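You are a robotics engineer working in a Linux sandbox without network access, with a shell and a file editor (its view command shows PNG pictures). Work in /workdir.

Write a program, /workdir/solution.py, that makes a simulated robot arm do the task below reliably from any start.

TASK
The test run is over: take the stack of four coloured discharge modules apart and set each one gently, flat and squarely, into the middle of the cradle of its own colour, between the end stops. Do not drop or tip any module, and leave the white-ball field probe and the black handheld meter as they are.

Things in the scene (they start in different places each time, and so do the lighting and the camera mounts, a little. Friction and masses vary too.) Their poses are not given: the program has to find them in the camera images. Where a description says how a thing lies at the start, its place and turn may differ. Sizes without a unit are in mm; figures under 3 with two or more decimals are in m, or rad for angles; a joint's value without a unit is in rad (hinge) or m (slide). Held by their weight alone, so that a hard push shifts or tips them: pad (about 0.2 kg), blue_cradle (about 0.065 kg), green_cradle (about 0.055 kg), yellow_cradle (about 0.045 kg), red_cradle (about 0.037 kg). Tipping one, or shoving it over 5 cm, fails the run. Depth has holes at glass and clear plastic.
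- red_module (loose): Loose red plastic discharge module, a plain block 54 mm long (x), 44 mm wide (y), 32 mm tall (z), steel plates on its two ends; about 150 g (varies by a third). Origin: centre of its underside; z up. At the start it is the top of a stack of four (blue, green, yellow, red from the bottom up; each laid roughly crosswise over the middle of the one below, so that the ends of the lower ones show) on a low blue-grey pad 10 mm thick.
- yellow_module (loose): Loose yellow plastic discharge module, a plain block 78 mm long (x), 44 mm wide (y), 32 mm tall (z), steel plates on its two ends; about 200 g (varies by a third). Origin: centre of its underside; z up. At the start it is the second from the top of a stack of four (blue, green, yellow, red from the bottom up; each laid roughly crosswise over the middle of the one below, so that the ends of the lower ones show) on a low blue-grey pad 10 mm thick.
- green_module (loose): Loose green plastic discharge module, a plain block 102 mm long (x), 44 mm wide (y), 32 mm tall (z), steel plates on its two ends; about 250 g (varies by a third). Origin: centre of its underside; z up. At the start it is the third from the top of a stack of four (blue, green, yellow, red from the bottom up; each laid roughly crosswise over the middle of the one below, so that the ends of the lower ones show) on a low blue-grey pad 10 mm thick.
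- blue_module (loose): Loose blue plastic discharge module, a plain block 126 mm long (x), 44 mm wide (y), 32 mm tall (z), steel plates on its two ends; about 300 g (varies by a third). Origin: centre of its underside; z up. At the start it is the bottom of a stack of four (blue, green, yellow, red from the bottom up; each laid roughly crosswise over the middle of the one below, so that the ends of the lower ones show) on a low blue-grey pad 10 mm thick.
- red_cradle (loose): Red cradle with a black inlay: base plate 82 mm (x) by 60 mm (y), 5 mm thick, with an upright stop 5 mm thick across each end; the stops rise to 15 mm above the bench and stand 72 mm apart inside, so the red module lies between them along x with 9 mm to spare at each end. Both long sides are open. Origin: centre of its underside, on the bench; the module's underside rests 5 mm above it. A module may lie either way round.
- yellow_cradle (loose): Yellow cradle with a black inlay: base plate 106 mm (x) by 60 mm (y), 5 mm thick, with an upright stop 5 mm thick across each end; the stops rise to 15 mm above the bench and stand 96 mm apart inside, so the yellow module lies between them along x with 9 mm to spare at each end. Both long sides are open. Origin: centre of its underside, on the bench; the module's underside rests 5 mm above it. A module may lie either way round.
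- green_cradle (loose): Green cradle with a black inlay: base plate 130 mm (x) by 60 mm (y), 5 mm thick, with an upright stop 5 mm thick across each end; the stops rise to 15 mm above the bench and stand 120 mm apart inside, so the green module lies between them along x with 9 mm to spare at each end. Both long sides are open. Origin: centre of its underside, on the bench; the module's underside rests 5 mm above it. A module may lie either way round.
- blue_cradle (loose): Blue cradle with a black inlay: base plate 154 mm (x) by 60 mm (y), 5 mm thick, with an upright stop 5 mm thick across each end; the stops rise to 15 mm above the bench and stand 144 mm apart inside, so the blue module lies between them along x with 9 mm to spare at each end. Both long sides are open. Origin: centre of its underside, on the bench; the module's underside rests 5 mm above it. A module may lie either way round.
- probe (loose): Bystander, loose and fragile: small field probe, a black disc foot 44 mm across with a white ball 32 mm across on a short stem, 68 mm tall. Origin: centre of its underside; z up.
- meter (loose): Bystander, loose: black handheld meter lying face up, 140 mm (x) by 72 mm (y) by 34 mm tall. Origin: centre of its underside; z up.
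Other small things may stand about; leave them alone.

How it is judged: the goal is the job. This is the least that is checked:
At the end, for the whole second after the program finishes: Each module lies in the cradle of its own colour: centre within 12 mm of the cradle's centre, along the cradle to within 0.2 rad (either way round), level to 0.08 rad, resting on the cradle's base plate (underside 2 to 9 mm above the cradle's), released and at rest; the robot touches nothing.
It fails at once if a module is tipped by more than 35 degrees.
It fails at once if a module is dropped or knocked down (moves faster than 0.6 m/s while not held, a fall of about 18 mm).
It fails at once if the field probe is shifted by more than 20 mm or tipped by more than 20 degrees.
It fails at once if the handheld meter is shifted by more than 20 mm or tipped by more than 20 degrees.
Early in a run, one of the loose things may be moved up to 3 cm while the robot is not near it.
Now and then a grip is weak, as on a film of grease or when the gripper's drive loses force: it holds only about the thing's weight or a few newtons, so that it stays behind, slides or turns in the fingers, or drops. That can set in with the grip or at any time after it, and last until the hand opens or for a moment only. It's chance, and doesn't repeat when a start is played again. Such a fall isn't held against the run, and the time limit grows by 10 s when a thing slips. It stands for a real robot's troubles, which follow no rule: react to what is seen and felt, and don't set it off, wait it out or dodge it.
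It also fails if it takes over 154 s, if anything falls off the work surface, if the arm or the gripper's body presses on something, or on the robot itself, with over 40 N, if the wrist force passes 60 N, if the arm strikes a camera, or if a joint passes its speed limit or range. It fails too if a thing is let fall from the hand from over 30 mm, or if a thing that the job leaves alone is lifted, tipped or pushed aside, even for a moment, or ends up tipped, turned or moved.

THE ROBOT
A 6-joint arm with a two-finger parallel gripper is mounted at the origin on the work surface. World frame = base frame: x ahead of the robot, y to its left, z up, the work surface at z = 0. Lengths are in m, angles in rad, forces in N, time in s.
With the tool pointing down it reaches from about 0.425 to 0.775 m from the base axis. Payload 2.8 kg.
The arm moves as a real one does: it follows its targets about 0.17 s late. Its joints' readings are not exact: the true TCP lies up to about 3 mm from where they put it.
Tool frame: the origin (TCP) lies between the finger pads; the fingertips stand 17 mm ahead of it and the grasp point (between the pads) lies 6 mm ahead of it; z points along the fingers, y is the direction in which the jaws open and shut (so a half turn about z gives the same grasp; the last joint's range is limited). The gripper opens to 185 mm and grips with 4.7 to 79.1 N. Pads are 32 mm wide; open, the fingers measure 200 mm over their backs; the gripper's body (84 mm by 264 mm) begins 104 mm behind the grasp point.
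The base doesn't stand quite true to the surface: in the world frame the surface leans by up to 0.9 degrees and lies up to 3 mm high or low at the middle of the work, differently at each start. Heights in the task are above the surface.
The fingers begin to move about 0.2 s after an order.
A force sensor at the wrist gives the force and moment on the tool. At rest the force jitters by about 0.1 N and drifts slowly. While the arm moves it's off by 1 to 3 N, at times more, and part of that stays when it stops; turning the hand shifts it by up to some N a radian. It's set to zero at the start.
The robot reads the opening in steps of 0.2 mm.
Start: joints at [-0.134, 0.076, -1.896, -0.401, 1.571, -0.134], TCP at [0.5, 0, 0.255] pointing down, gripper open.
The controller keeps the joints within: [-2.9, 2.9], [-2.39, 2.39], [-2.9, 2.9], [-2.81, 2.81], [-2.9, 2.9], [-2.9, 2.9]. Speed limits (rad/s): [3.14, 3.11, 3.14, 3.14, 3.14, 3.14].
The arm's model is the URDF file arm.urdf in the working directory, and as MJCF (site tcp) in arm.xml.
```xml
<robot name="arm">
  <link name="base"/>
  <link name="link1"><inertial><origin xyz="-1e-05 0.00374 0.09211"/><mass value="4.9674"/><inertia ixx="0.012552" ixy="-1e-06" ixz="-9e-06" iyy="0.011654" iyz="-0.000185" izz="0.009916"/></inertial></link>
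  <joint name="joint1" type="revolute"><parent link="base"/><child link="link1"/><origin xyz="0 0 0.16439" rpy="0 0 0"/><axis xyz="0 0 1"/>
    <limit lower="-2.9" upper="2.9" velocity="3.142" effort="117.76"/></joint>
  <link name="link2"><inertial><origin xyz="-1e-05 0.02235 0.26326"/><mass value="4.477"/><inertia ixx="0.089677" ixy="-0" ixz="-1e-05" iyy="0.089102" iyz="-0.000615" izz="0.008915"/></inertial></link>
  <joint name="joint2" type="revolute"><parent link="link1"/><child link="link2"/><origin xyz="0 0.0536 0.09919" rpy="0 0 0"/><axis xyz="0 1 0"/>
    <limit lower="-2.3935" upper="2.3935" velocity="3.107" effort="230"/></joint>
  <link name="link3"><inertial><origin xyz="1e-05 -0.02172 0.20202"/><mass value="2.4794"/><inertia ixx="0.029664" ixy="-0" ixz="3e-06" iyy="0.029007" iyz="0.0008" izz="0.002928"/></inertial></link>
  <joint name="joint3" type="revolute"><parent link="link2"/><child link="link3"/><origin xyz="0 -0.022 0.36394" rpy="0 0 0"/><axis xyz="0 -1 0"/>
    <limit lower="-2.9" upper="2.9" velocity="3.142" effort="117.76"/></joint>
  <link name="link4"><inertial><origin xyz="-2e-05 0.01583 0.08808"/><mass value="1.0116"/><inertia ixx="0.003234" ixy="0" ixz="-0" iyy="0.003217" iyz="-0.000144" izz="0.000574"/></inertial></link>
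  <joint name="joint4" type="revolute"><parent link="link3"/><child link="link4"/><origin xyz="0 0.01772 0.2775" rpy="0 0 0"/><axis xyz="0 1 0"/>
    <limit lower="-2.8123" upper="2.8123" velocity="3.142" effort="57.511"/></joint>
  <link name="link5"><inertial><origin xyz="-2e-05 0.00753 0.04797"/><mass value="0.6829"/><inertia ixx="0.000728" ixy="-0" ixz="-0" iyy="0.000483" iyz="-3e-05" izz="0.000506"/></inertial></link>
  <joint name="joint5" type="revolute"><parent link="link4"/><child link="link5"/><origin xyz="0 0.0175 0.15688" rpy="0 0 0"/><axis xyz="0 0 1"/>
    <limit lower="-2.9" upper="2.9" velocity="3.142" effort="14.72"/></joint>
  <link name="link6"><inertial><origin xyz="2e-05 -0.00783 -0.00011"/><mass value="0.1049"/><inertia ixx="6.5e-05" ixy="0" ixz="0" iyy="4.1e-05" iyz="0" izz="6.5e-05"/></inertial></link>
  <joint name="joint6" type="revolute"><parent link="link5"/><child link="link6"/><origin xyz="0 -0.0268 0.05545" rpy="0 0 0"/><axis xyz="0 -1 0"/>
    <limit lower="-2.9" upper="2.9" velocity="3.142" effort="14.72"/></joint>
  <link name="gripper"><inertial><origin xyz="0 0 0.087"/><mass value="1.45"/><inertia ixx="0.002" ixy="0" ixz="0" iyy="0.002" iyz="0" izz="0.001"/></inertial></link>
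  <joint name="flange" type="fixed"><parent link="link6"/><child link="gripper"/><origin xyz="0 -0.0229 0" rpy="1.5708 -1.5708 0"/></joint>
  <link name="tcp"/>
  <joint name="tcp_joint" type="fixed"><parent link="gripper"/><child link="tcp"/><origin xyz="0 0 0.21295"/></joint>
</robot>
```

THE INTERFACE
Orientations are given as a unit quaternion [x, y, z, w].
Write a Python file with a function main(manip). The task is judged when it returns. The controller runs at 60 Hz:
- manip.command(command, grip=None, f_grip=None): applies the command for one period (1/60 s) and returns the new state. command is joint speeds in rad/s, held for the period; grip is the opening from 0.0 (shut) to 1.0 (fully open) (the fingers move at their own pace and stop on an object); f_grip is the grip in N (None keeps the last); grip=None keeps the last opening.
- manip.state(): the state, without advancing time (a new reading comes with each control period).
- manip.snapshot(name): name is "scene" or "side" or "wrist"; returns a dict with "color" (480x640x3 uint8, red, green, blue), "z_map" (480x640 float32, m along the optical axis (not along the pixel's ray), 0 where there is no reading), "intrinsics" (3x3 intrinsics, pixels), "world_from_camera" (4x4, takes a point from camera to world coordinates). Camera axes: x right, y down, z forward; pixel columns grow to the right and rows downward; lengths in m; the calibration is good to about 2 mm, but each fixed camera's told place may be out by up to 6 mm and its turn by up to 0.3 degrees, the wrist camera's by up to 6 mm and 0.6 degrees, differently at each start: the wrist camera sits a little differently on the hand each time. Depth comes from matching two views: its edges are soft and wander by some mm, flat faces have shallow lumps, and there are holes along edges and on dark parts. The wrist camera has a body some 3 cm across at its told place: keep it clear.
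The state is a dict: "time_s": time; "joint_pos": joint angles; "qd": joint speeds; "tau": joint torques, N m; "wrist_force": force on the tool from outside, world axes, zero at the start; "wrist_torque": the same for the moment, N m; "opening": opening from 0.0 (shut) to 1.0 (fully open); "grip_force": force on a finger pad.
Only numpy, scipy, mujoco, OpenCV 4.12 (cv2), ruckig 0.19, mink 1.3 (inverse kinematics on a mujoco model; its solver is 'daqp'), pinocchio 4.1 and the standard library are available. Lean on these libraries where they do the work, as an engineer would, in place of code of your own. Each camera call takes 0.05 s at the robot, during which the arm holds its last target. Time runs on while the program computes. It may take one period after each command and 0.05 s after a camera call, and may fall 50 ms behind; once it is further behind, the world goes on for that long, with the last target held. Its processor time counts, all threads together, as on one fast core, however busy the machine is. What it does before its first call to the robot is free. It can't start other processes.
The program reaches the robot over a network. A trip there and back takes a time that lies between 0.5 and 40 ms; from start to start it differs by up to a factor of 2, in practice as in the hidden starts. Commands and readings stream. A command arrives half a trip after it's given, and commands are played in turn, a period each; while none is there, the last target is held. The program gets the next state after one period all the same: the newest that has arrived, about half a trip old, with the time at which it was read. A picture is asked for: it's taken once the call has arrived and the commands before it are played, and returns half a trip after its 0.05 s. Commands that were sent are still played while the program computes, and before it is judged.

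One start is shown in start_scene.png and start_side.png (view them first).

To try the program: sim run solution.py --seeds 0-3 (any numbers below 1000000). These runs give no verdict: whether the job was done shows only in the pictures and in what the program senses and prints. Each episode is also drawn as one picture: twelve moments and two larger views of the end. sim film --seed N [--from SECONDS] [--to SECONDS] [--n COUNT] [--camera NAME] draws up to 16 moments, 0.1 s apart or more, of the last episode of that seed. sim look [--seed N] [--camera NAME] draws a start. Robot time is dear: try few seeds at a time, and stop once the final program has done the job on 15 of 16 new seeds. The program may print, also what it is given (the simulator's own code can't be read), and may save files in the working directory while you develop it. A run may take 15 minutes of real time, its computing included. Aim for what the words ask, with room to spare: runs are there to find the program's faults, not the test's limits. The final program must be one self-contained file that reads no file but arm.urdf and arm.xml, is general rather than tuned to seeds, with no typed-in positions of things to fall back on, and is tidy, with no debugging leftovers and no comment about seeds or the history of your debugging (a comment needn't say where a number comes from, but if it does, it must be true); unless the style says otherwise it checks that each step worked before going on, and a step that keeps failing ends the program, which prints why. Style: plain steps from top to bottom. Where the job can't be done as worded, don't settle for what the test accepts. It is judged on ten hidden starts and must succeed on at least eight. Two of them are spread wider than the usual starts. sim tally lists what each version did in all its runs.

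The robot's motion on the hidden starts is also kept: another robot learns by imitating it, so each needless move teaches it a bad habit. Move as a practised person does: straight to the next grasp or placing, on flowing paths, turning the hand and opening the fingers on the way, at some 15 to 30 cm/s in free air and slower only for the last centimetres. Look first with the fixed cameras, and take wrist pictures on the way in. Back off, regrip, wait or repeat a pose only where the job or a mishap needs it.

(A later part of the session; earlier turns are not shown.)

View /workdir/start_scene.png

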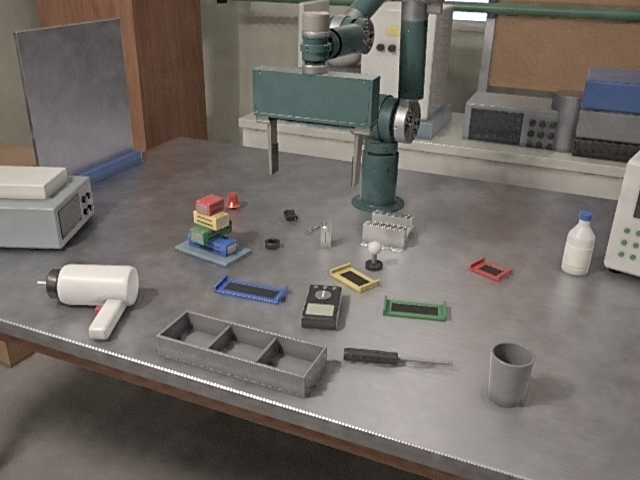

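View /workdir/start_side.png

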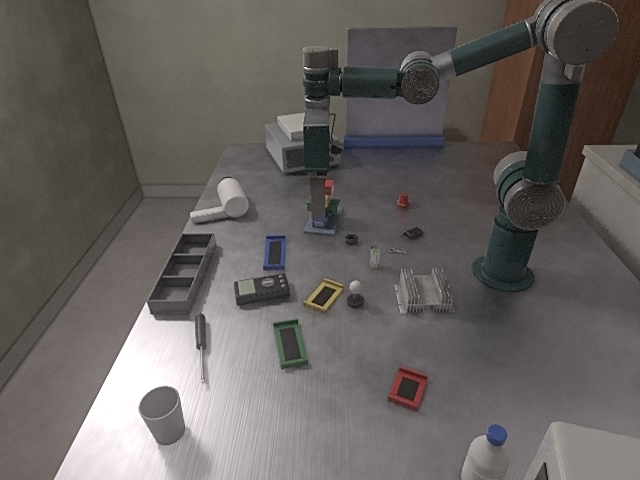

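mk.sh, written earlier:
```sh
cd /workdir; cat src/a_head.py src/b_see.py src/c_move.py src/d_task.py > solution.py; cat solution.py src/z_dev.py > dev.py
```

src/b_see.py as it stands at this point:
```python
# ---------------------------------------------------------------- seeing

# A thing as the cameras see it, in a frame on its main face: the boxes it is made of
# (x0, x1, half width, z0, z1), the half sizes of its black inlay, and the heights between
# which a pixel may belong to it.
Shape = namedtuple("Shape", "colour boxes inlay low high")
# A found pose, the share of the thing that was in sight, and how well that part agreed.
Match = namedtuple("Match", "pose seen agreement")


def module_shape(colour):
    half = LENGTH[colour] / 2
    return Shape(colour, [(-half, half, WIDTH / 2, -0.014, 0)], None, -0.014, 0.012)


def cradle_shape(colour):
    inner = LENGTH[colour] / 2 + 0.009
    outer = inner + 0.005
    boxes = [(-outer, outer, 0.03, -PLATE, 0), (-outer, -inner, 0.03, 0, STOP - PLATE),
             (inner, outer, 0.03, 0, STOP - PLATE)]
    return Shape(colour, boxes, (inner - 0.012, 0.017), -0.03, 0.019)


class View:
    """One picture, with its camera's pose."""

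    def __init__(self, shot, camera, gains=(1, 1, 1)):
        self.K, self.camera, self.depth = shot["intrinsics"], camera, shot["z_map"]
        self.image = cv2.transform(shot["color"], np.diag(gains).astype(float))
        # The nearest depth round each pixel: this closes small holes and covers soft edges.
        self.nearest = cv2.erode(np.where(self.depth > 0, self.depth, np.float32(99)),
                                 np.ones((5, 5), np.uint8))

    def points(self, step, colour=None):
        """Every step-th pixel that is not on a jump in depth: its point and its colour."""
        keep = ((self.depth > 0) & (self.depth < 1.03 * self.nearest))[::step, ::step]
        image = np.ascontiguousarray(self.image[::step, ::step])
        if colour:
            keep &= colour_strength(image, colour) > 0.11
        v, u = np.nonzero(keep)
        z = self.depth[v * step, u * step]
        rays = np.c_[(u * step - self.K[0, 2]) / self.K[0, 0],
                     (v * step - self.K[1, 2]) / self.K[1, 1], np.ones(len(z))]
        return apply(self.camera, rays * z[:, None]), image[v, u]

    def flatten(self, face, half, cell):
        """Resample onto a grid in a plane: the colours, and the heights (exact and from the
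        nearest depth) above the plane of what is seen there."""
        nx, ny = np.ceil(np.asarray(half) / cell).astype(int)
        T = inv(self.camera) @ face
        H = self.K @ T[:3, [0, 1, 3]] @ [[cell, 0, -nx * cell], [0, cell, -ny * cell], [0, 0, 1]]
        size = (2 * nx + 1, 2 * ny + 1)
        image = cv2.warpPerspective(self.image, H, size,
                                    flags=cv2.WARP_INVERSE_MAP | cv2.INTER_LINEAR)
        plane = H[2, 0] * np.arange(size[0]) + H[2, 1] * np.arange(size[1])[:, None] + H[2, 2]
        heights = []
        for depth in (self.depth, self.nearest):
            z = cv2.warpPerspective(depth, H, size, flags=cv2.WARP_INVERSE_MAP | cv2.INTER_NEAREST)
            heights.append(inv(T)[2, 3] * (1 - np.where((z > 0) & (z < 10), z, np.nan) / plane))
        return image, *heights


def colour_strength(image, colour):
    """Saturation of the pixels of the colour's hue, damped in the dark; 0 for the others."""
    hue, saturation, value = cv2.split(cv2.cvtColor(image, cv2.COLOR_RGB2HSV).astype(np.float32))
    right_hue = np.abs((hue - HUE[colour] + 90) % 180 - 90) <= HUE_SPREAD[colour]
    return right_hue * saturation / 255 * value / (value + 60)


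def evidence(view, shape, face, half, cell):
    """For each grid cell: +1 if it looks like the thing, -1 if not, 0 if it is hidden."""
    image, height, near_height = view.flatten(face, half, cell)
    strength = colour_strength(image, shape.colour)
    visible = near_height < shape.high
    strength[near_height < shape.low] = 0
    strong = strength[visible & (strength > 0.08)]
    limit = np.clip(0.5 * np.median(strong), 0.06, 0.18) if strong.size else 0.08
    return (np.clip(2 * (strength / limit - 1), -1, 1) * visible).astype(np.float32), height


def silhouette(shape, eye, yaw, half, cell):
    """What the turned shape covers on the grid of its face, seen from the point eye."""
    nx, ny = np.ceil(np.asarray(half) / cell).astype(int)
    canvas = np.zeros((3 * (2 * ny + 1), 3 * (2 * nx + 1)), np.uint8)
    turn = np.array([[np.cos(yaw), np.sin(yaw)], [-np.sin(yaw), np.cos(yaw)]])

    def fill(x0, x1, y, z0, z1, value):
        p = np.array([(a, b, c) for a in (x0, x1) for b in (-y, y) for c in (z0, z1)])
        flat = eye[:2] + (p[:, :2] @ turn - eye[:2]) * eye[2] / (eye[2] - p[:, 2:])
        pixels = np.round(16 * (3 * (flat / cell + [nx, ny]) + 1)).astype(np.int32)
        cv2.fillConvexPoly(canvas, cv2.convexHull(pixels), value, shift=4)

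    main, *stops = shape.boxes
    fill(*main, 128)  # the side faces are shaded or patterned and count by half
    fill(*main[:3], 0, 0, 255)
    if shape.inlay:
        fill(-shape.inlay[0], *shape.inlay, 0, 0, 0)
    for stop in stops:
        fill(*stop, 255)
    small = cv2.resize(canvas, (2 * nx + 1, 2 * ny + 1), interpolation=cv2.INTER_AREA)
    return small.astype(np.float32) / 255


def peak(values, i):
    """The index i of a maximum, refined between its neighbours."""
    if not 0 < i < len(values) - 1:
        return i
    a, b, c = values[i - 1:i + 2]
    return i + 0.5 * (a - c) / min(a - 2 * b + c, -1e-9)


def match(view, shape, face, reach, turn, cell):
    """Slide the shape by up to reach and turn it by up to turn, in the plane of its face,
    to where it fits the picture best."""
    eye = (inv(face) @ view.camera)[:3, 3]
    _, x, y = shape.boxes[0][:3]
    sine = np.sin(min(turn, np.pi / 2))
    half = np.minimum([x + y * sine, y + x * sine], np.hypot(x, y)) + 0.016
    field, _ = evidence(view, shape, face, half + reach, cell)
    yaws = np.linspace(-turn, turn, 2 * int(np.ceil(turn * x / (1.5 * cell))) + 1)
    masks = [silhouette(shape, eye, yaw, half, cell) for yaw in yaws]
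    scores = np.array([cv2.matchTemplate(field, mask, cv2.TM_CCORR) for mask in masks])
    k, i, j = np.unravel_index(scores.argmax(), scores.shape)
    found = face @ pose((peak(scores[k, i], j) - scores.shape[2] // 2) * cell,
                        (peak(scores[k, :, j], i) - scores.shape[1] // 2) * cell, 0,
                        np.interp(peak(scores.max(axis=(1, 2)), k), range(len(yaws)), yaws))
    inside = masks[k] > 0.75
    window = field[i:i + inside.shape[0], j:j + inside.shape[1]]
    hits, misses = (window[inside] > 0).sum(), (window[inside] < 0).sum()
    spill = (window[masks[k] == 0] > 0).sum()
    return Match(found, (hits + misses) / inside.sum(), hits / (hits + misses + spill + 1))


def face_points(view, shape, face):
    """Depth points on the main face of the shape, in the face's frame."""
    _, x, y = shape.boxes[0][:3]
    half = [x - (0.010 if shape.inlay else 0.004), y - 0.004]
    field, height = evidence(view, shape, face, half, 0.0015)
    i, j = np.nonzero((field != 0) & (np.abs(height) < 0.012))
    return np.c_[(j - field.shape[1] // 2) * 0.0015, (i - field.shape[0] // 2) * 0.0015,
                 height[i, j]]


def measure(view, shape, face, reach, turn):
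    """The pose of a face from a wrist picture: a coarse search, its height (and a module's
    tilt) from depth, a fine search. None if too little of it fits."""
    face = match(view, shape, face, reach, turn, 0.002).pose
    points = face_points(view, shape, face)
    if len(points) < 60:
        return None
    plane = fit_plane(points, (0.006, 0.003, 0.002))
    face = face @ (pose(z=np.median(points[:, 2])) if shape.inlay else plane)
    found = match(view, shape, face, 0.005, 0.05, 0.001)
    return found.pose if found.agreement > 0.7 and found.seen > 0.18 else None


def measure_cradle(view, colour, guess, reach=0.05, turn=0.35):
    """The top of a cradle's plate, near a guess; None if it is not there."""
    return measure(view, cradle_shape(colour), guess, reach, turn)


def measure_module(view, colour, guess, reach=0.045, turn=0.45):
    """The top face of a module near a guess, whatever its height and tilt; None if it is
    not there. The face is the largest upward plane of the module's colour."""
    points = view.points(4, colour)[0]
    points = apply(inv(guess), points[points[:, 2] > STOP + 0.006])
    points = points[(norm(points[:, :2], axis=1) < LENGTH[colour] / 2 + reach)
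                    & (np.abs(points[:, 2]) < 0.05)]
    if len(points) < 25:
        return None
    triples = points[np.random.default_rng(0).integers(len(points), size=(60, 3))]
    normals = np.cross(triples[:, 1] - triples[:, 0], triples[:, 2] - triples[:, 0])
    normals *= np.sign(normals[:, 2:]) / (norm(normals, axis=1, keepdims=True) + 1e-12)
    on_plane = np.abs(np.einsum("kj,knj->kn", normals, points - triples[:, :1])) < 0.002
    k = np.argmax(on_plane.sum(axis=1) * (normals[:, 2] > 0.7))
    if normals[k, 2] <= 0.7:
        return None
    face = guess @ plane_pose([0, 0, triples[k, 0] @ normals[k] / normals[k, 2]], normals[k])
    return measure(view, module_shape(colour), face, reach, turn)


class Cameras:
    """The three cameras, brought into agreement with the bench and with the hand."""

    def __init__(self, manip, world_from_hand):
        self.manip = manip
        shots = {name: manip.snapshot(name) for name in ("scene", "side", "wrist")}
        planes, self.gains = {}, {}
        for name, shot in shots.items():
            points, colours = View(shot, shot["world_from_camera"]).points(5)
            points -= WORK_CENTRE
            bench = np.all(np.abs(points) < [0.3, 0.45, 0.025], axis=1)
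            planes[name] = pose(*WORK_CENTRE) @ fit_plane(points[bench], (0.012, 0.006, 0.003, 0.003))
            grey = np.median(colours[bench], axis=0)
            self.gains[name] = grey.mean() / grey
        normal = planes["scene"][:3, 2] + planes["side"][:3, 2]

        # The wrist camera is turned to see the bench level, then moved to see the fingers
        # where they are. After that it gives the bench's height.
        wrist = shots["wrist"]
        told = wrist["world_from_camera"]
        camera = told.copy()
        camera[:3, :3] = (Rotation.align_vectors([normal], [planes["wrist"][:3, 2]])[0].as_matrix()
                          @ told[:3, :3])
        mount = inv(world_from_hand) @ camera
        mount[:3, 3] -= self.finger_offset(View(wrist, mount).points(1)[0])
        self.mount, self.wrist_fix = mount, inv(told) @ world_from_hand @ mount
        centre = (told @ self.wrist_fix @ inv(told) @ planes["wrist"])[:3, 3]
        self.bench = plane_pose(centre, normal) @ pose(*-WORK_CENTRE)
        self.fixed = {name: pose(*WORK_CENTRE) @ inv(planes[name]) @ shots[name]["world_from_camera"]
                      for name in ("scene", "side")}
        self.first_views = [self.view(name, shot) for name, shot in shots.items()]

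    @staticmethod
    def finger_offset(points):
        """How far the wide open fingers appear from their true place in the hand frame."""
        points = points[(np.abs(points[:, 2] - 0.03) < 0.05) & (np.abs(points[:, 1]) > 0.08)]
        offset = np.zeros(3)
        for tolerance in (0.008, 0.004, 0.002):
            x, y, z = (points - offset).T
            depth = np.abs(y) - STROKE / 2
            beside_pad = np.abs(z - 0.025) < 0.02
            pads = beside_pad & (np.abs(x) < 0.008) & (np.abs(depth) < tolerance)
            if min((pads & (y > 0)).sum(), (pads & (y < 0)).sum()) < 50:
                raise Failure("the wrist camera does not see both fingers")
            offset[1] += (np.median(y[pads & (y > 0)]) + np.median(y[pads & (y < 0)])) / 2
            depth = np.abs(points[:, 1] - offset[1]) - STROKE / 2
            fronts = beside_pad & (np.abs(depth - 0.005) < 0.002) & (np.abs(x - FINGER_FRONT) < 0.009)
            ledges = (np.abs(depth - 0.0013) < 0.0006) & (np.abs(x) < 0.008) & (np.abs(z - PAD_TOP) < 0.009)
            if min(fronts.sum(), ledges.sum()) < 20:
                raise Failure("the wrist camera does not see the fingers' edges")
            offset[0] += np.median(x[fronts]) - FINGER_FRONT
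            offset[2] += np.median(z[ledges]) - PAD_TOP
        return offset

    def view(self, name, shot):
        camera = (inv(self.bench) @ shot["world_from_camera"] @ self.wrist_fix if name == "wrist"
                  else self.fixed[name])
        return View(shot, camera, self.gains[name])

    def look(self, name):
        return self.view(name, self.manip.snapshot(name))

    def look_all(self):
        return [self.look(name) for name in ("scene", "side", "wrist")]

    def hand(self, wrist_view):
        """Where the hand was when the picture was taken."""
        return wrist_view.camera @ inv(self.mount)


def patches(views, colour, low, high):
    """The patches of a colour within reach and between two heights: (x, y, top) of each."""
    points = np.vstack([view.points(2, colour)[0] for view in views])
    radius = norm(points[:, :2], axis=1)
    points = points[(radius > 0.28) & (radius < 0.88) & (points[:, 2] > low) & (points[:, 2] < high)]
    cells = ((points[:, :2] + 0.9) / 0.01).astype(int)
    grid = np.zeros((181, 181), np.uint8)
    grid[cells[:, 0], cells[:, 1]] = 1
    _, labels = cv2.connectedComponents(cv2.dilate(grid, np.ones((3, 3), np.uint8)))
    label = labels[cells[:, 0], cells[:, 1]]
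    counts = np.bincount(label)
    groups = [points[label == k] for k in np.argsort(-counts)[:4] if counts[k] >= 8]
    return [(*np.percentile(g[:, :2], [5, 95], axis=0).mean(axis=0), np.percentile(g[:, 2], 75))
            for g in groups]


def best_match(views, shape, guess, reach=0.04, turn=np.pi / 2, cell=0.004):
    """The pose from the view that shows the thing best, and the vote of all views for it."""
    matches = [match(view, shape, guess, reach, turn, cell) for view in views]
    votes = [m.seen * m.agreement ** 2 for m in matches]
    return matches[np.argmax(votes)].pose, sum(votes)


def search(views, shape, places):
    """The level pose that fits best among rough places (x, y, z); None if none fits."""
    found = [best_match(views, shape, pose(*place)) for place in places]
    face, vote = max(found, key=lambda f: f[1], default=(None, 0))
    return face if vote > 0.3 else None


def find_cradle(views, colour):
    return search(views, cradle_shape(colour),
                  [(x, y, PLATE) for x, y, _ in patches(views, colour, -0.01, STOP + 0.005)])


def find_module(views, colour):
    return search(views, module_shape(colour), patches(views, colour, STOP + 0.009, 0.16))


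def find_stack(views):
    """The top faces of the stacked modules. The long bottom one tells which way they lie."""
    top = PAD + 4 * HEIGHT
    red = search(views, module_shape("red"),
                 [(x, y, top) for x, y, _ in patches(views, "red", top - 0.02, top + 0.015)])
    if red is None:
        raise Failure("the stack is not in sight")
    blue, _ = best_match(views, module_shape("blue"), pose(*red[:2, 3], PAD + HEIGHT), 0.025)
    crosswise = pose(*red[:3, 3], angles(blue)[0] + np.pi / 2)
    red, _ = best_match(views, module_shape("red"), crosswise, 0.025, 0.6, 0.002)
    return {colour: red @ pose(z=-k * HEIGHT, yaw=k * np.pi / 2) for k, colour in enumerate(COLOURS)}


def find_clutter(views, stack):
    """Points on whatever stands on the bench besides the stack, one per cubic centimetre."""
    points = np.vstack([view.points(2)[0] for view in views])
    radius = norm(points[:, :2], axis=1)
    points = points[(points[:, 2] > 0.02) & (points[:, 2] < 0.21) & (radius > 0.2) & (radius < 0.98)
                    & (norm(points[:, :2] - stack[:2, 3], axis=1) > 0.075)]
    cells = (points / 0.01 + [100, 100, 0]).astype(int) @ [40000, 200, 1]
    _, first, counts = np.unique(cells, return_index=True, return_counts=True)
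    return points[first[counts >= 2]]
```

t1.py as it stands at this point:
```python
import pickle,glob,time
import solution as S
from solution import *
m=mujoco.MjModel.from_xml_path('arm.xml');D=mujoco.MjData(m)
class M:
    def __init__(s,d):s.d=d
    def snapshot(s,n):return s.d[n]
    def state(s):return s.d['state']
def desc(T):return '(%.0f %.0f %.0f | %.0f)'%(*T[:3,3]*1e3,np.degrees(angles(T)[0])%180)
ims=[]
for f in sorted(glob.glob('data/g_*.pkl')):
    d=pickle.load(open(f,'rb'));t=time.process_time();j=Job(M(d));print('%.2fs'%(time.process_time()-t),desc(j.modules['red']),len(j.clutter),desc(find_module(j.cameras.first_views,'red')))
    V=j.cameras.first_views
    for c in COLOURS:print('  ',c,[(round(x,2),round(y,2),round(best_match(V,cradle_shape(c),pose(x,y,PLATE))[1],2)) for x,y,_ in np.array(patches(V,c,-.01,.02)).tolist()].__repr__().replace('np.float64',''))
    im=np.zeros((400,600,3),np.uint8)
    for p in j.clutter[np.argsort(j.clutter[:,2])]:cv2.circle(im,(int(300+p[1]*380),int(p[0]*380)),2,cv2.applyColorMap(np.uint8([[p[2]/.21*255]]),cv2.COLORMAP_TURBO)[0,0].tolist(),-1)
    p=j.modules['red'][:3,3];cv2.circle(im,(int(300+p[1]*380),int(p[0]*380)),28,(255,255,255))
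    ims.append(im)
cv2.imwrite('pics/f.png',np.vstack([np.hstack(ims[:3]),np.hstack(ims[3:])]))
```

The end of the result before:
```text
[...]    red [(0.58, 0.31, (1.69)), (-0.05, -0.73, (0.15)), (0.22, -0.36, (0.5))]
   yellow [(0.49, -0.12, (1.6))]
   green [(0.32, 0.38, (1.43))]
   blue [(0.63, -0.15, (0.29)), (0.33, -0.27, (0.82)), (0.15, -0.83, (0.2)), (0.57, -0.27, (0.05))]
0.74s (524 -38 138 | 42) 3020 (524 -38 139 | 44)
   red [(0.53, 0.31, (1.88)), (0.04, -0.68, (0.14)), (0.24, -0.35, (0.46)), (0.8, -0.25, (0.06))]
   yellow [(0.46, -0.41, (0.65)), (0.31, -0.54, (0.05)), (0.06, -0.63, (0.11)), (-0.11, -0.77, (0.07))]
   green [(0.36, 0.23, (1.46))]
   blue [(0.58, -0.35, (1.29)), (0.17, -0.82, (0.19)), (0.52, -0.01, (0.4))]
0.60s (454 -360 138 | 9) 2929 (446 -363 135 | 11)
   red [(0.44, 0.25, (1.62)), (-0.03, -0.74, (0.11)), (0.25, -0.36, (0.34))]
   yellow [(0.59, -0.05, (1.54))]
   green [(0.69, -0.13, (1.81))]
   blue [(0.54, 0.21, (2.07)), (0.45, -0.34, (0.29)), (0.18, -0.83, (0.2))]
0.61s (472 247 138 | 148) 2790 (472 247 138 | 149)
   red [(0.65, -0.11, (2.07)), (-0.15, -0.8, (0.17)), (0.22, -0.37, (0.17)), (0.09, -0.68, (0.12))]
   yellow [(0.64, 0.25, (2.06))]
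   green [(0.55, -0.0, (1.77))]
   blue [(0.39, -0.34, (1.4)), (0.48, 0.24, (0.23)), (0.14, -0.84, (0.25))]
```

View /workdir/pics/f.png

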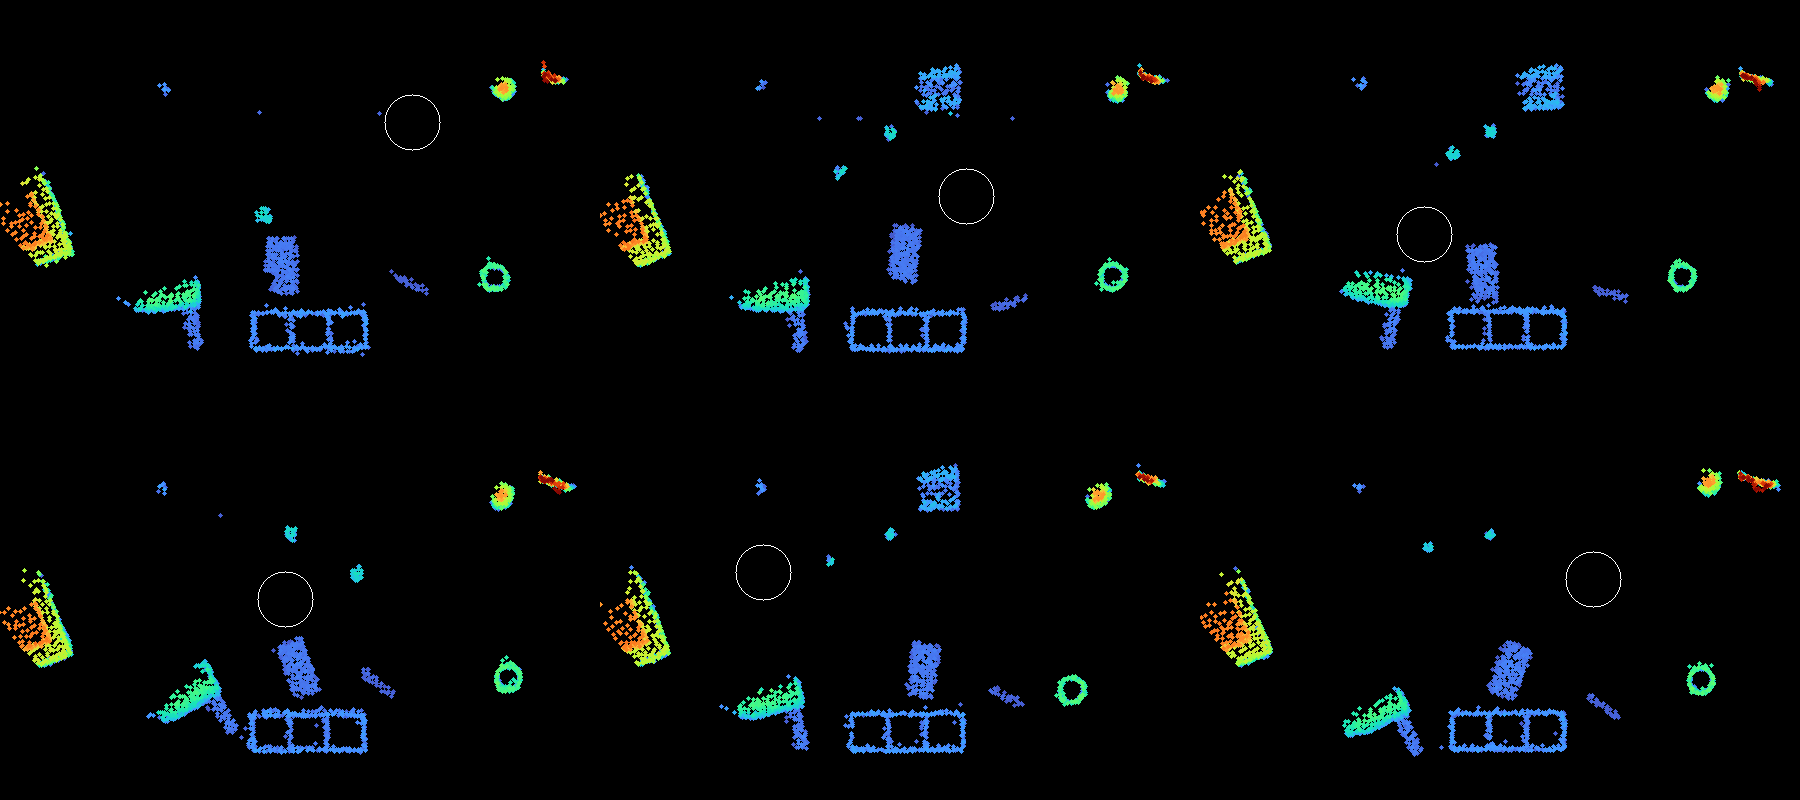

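```bash
cd /workdir; python - <<'E'
s=open('src/b_see.py').read()
a=s.index('def patches(');b=s.index('def best_match(')
s=s[:a]+'''def patches(views, colour, low, high):
    """The densest places of a colour, within reach and between two heights: (x, y, top) of each."""
    points = np.vstack([view.points(2, colour)[0] for view in views])
    radius = norm(points[:, :2], axis=1)
    points = points[(radius > 0.28) & (radius < 0.88) & (points[:, 0] > 0)
                    & (points[:, 2] > low) & (points[:, 2] < high)]
    cells = ((points[:, :2] + 0.9) / 0.01).astype(int)
    grid = np.zeros((181, 181), np.float32)
    grid[cells[:, 0], cells[:, 1]] = 1
    density = cv2.GaussianBlur(grid, (0, 0), 2.5)
    for _ in range(6):
        i, j = np.unravel_index(density.argmax(), density.shape)
        near = norm(cells - [i, j], axis=1) < 3.5
        if density[i, j] < 0.1 or not near.any():
            return
        yield *points[near, :2].mean(axis=0), np.percentile(points[near, 2], 85)
        cv2.circle(density, (int(j), int(i)), 7, 0, -1)


'''+s[b:]
a=s.index('def best_match(');b=s.index('def find_module(')
s=s[:a]+'''def best_match(views, shape, guess, reach, turn, cell):
    """The pose from the view that shows the thing best, and the vote of all views for it."""
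    matches = [match(view, shape, guess, reach, turn, cell) for view in views]
    votes = [m.seen * m.agreement ** 2 for m in matches]
    return matches[np.argmax(votes)].pose, sum(votes)


def search(views, shape, places):
    """The level pose that fits best among rough places (x, y, z); None if none fits."""
    best, best_vote = None, 0.3
    for place in places:
        face, _ = best_match(views, shape, pose(*place), 0.05, np.pi / 2, 0.004)
        face, vote = best_match(views, shape, face, 0.025, 0.15, 0.002)
        if vote > best_vote:
            best, best_vote = face, vote
        if vote > 1.0:
            break
    return best


def find_cradle(views, colour):
    places = ((x, y, PLATE) for x, y, top in patches(views, colour, -0.01, 0.045) if top < STOP + 0.007)
    return search(views, cradle_shape(colour), places)


'''+s[b:]
s=s.replace('''pose(*red[:2, 3], PAD + HEIGHT), 0.025)''','''pose(*red[:2, 3], PAD + HEIGHT),
                         0.025, np.pi / 2, 0.004)''')
s=s.replace('''                 [(x, y, top) for x, y, _ in patches(views, "red", top - 0.02, top + 0.015)])''','''                 ((x, y, top) for x, y, _ in patches(views, "red", top - 0.02, top + 0.015)))''')
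open('src/b_see.py','w').write(s)
s=open('t1.py').read()
s=s.replace("pose(x,y,PLATE))[1],2)) for x,y,_ in np.array(patches(V,c,-.01,.02)).tolist()]","pose(x,y,PLATE),.05,1.57,.004)[1],2),round(_,3)) for x,y,_ in np.array(list(patches(V,c,-.01,.045))).tolist()]").replace("print('  ',c,","print('  ',c,desc(j.cradles[c]),")
open('t1.py','w').write(s)
E
sh mk.sh; python t1.py; time sim run dev.py --seeds 0-1
```

```text
0.52s (321 297 138 | 2) 2733 (322 298 139 | 1)
   red (505 -286 5 | 69) [(0.5, -0.3, (1.56), 0.007), (0.11, -0.69, (0.14), 0.001), (0.05, -0.72, (0.13), 0.001), (0.15, -0.63, (0.11), 0.002), (0.23, -0.35, (0.46), 0.036), (0.53, -0.25, (1.56), 0.014)]
   yellow (671 103 5 | 98) [(0.67, 0.13, (1.61), 0.007), (0.68, 0.06, (1.59), 0.012), (0.68, 0.17, (0.7), 0.009), (0.71, 0.1, (1.62), 0.005), (0.65, 0.08, (1.58), 0.005), (0.63, 0.16, (1.43), 0.01)]
   green (363 -316 5 | 68) [(0.37, -0.35, (1.52), 0.007), (0.4, -0.28, (1.45), 0.012), (0.33, -0.37, (1.07), 0.015), (0.41, -0.32, (1.46), 0.007), (0.36, 0.31, (0.0), 0.042), (0.36, -0.29, (1.46), 0.003)]
   blue (428 -120 5 | 61) [(0.46, -0.07, (1.56), 0.009), (0.33, 0.34, (0.35), 0.042), (0.41, -0.15, (1.61), 0.006), (0.33, 0.24, (0.35), 0.042), (0.15, -0.85, (0.23), 0.023), (0.09, -0.86, (0.26), 0.029)]
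0.52s (518 175 138 | 11) 2942 (517 175 138 | 12)
   red (473 2 5 | 77) [(0.47, -0.01, (1.68), 0.007), (0.23, -0.36, (0.48), 0.035), (0.03, -0.74, (0.14), 0.001), (0.48, 0.04, (1.68), 0.014), (0.44, -0.03, (1.68), 0.012), (0.08, -0.69, (0.16), -0.001)]
   yellow (433 -358 5 | 119) [(0.44, -0.35, (1.09), 0.006), (0.44, -0.4, (1.1), 0.006), (0.43, -0.31, (1.11), 0.012), (0.39, -0.34, (1.11), 0.007), (0.48, -0.38, (1.12), 0.006), (0.17, -0.61, (0.17), 0.001)]
   green (615 -326 5 | 91) [(0.62, -0.28, (1.14), 0.011), (0.61, -0.36, (1.18), 0.006), (0.59, -0.32, (1.17), 0.005), (0.59, -0.4, (0.39), 0.007), (0.56, 0.18, (0.0), 0.043)]
   blue (398 404 5 | 68) [(0.53, 0.22, (0.32), 0.041), (0.54, 0.13, (0.32), 0.043), (0.38, 0.35, (1.16), 0.008), (0.41, 0.44, (1.23), 0.006), (0.1, -0.85, (0.27), 0.005), (0.16, -0.84, (0.25), 0.002)]
0.86s (616 -200 138 | 174) 3047 (616 -200 139 | 173)
   red (585 310 5 | 85) [(0.59, 0.3, (1.79), 0.007), (0.05, -0.71, (0.12), 0.001), (0.12, -0.66, (0.13), 0.003), (0.22, -0.36, (0.48), 0.037), (0.16, -0.62, (0.11), 0.003), (0.02, -0.77, (0.14), 0.002)]
   yellow (494 -125 5 | 69) [(0.48, -0.15, (1.6), 0.008), (0.51, -0.08, (1.58), 0.013), (0.53, -0.12, (1.56), 0.006), (0.45, -0.18, (1.41), 0.008), (0.5, -0.18, (1.0), 0.011), (0.47, -0.11, (1.54), 0.004)]
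   green (317 380 5 | 59) [(0.3, 0.35, (1.44), 0.006), (0.35, 0.42, (1.41), 0.011), (0.26, 0.33, (1.45), 0.014), (0.31, 0.42, (1.42), 0.006)]
   blue (336 -268 5 | 104) [(0.63, -0.15, (0.31), 0.042), (0.32, -0.22, (0.81), 0.006), (0.35, -0.31, (0.83), 0.007), (0.08, -0.85, (0.23), 0.016), (0.15, -0.84, (0.2), 0.004), (0.21, -0.83, (0.2), -0.0)]
0.97s (524 -38 138 | 42) 3020 (524 -38 139 | 43)
   red (531 310 5 | 75) [(0.53, 0.3, (1.89), 0.007), (0.16, -0.64, (0.14), 0.001), (0.11, -0.68, (0.16), 0.003), (0.05, -0.73, (0.14), 0.005), (0.27, -0.57, (0.14), 0.002), (0.23, -0.36, (0.47), 0.034)]
   yellow (463 -409 5 | 87) [(0.46, -0.37, (0.67), 0.011), (0.46, -0.45, (0.68), 0.007), (0.5, -0.42, (0.61), 0.003), (0.41, -0.49, (0.2), -0.002), (0.5, -0.35, (0.47), 0.012), (0.33, -0.52, (0.05), -0.0)]
   green (362 232 5 | 92) [(0.37, 0.18, (1.49), 0.012), (0.36, 0.27, (1.48), 0.008), (0.39, 0.23, (1.53), 0.005), (0.34, 0.23, (1.49), 0.006)]
   blue (581 -357 5 | 84) [(0.51, 0.01, (0.39), 0.042), (0.14, -0.84, (0.2), 0.004), (0.58, -0.32, (1.28), 0.006), (0.58, -0.41, (1.29), 0.009), (0.21, -0.82, (0.2), 0.0), (0.07, -0.86, (0.22), 0.02)]
0.51s (453 -359 138 | 9) 2929 (452 -362 137 | 8)
   red (438 256 5 | 63) [(0.44, 0.25, (1.55), 0.007), (0.11, -0.66, (0.11), 0.002), (0.08, -0.73, (0.14), 0.002), (0.23, -0.36, (0.36), 0.036), (0.03, -0.67, (0.11), 0.002), (0.03, -0.79, (0.15), -0.001)]
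   yellow (589 -54 5 | 111) [(0.57, -0.03, (1.52), 0.007), (0.6, -0.1, (1.59), 0.012), (0.62, -0.06, (1.55), 0.006), (0.59, 0.01, (0.81), 0.014), (0.55, -0.07, (1.58), 0.001), (0.54, -0.01, (1.52), 0.005)]
   green (693 -130 5 | 72) [(0.68, -0.17, (1.74), 0.007), (0.7, -0.09, (1.75), 0.008), (0.48, -0.34, (0.0), 0.045), (0.67, -0.12, (1.81), 0.005), (0.72, -0.14, (1.81), 0.006), (0.65, -0.18, (1.47), 0.014)]
   blue (539 205 5 | 61) [(0.51, 0.15, (2.1), 0.01), (0.46, -0.31, (0.29), 0.042), (0.56, 0.25, (2.06), 0.008), (0.12, -0.84, (0.22), 0.001), (0.22, -0.83, (0.2), 0.002), (0.05, -0.86, (0.23), 0.004)]
0.45s (472 247 138 | 148) 2790 (471 248 138 | 148)
   red (651 -115 5 | 96) [(0.66, -0.12, (2.15), 0.006), (0.23, -0.37, (0.17), 0.037), (0.64, -0.16, (2.01), 0.014), (0.63, -0.08, (2.1), 0.015), (0.67, -0.07, (2.03), 0.015), (0.01, -0.77, (0.16), 0.003)]
   yellow (638 245 5 | 82) [(0.65, 0.28, (2.04), 0.011), (0.63, 0.21, (2.06), 0.012), (0.61, 0.24, (2.02), 0.005), (0.67, 0.24, (2.11), -0.0)]
   green (552 -4 5 | 88) [(0.56, 0.04, (1.79), 0.012), (0.57, -0.04, (1.73), 0.008), (0.53, -0.02, (1.76), 0.006), (0.53, -0.06, (1.39), 0.014)]
   blue (379 -339 5 | 68) [(0.51, 0.29, (0.25), 0.043), (0.37, -0.39, (1.35), 0.006), (0.47, 0.19, (0.2), 0.041), (0.41, -0.32, (1.37), 0.006), (0.06, -0.86, (0.28), 0.003), (0.12, -0.84, (0.25), 0.001)]
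seed 0: ran (36.25 s, 0.86 s of it while the program computed)
  peaks (forces smoothed over 0.04 s; joint_speed as a share of its limit): {'wrist_N': 13.03, 'joint_speed': 0.52}
  printed:
    stack (616.1 -199.8 138.0 | 173.7 0.0 0.0) missing [] radii [np.float64(0.66), np.float64(0.51), np.float64(0.49), np.float64(0.43)]
     7.9 touch at -0.0 push 3.3 held (-2.1 0.1 -8.6 | -0.4 1.2 -3.8)
     8.2 red seated=True (-0.6 -1.1 0.1 | 0.2 0.4 -0.1)
     15.4 touch at -0.0 push 3.1 held (1.1 -0.2 -7.8 | -0.2 0.2 -0.1)
     15.7 yellow seated=True (-0.1 -1.1 -0.0 | -0.7 0.4 -0.0)
     23.9 touch at 0.1 push 3.9 held (-0.7 -0.9 13.7 | 0.7 0.1 0.1)
     24.2 green seated=True (1.8 0.3 -0.1 | -0.2 0.2 -0.1)
     33.3 touch at 0.1 push 3.3 held (0.4 -0.5 13.7 | 0.2 -0.1 0.0)
     33.6 blue seated=True (1.9 0.8 0.3 | 0.0 0.0 0.2)
    All four modules lie in their cradles.
    /workdir/data/r_4752070 t=34.7 slow [(0, 922), (22.1, 48), (31.5, 51)] none []
    weak [(3.96, 13.7), (3.98, 12.6), (3.99, 12.0)] (29.33, 7.6) 45
seed 1: ran (32.78 s, 0.94 s of it while the program computed)
  peaks (forces smoothed over 0.04 s; joint_speed as a share of its limit): {'wrist_N': 13.48, 'joint_speed': 0.52}
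  printed:
    stack (523.8 -37.8 138.0 | 42.3 0.0 0.0) missing [] radii [np.float64(0.62), np.float64(0.62), np.float64(0.43), np.float64(0.68)]
     7.2 touch at 0.5 push 3.8 held (0.9 -0.6 14.1 | -0.1 0.0 0.1)
     7.6 red seated=True (-0.1 -1.0 0.2 | 0.5 0.1 0.3)
     15.0 touch at 0.1 push 5.4 held (-0.3 -0.3 14.0 | -0.2 0.1 0.0)
     15.3 yellow seated=True (0.4 -0.0 -0.0 | -0.4 -0.1 0.0)
     22.5 touch at 0.0 push 3.6 held (0.7 -0.3 14.1 | -0.7 -0.2 -0.1)
     22.8 green seated=True (0.0 0.7 0.0 | 1.1 -0.2 -0.1)
     29.8 touch at 0.2 push 4.5 held (-0.9 -0.7 14.1 | -0.1 0.1 -0.1)
     30.1 blue seated=True (1.1 -0.1 0.1 | 0.4 -0.2 -0.2)
    All four modules lie in their cradles.
    /workdir/data/r_4723162 t=31.1 slow [(0, 928), (28.1, 48)] none []
seed 0 drawn, picture: /workdir/pics/film_9_0.png
seed 1 drawn, picture: /workdir/pics/film_9_1.png
2 run

real	1m5.329s
user	0m0.025s
sys	0m0.008s
```

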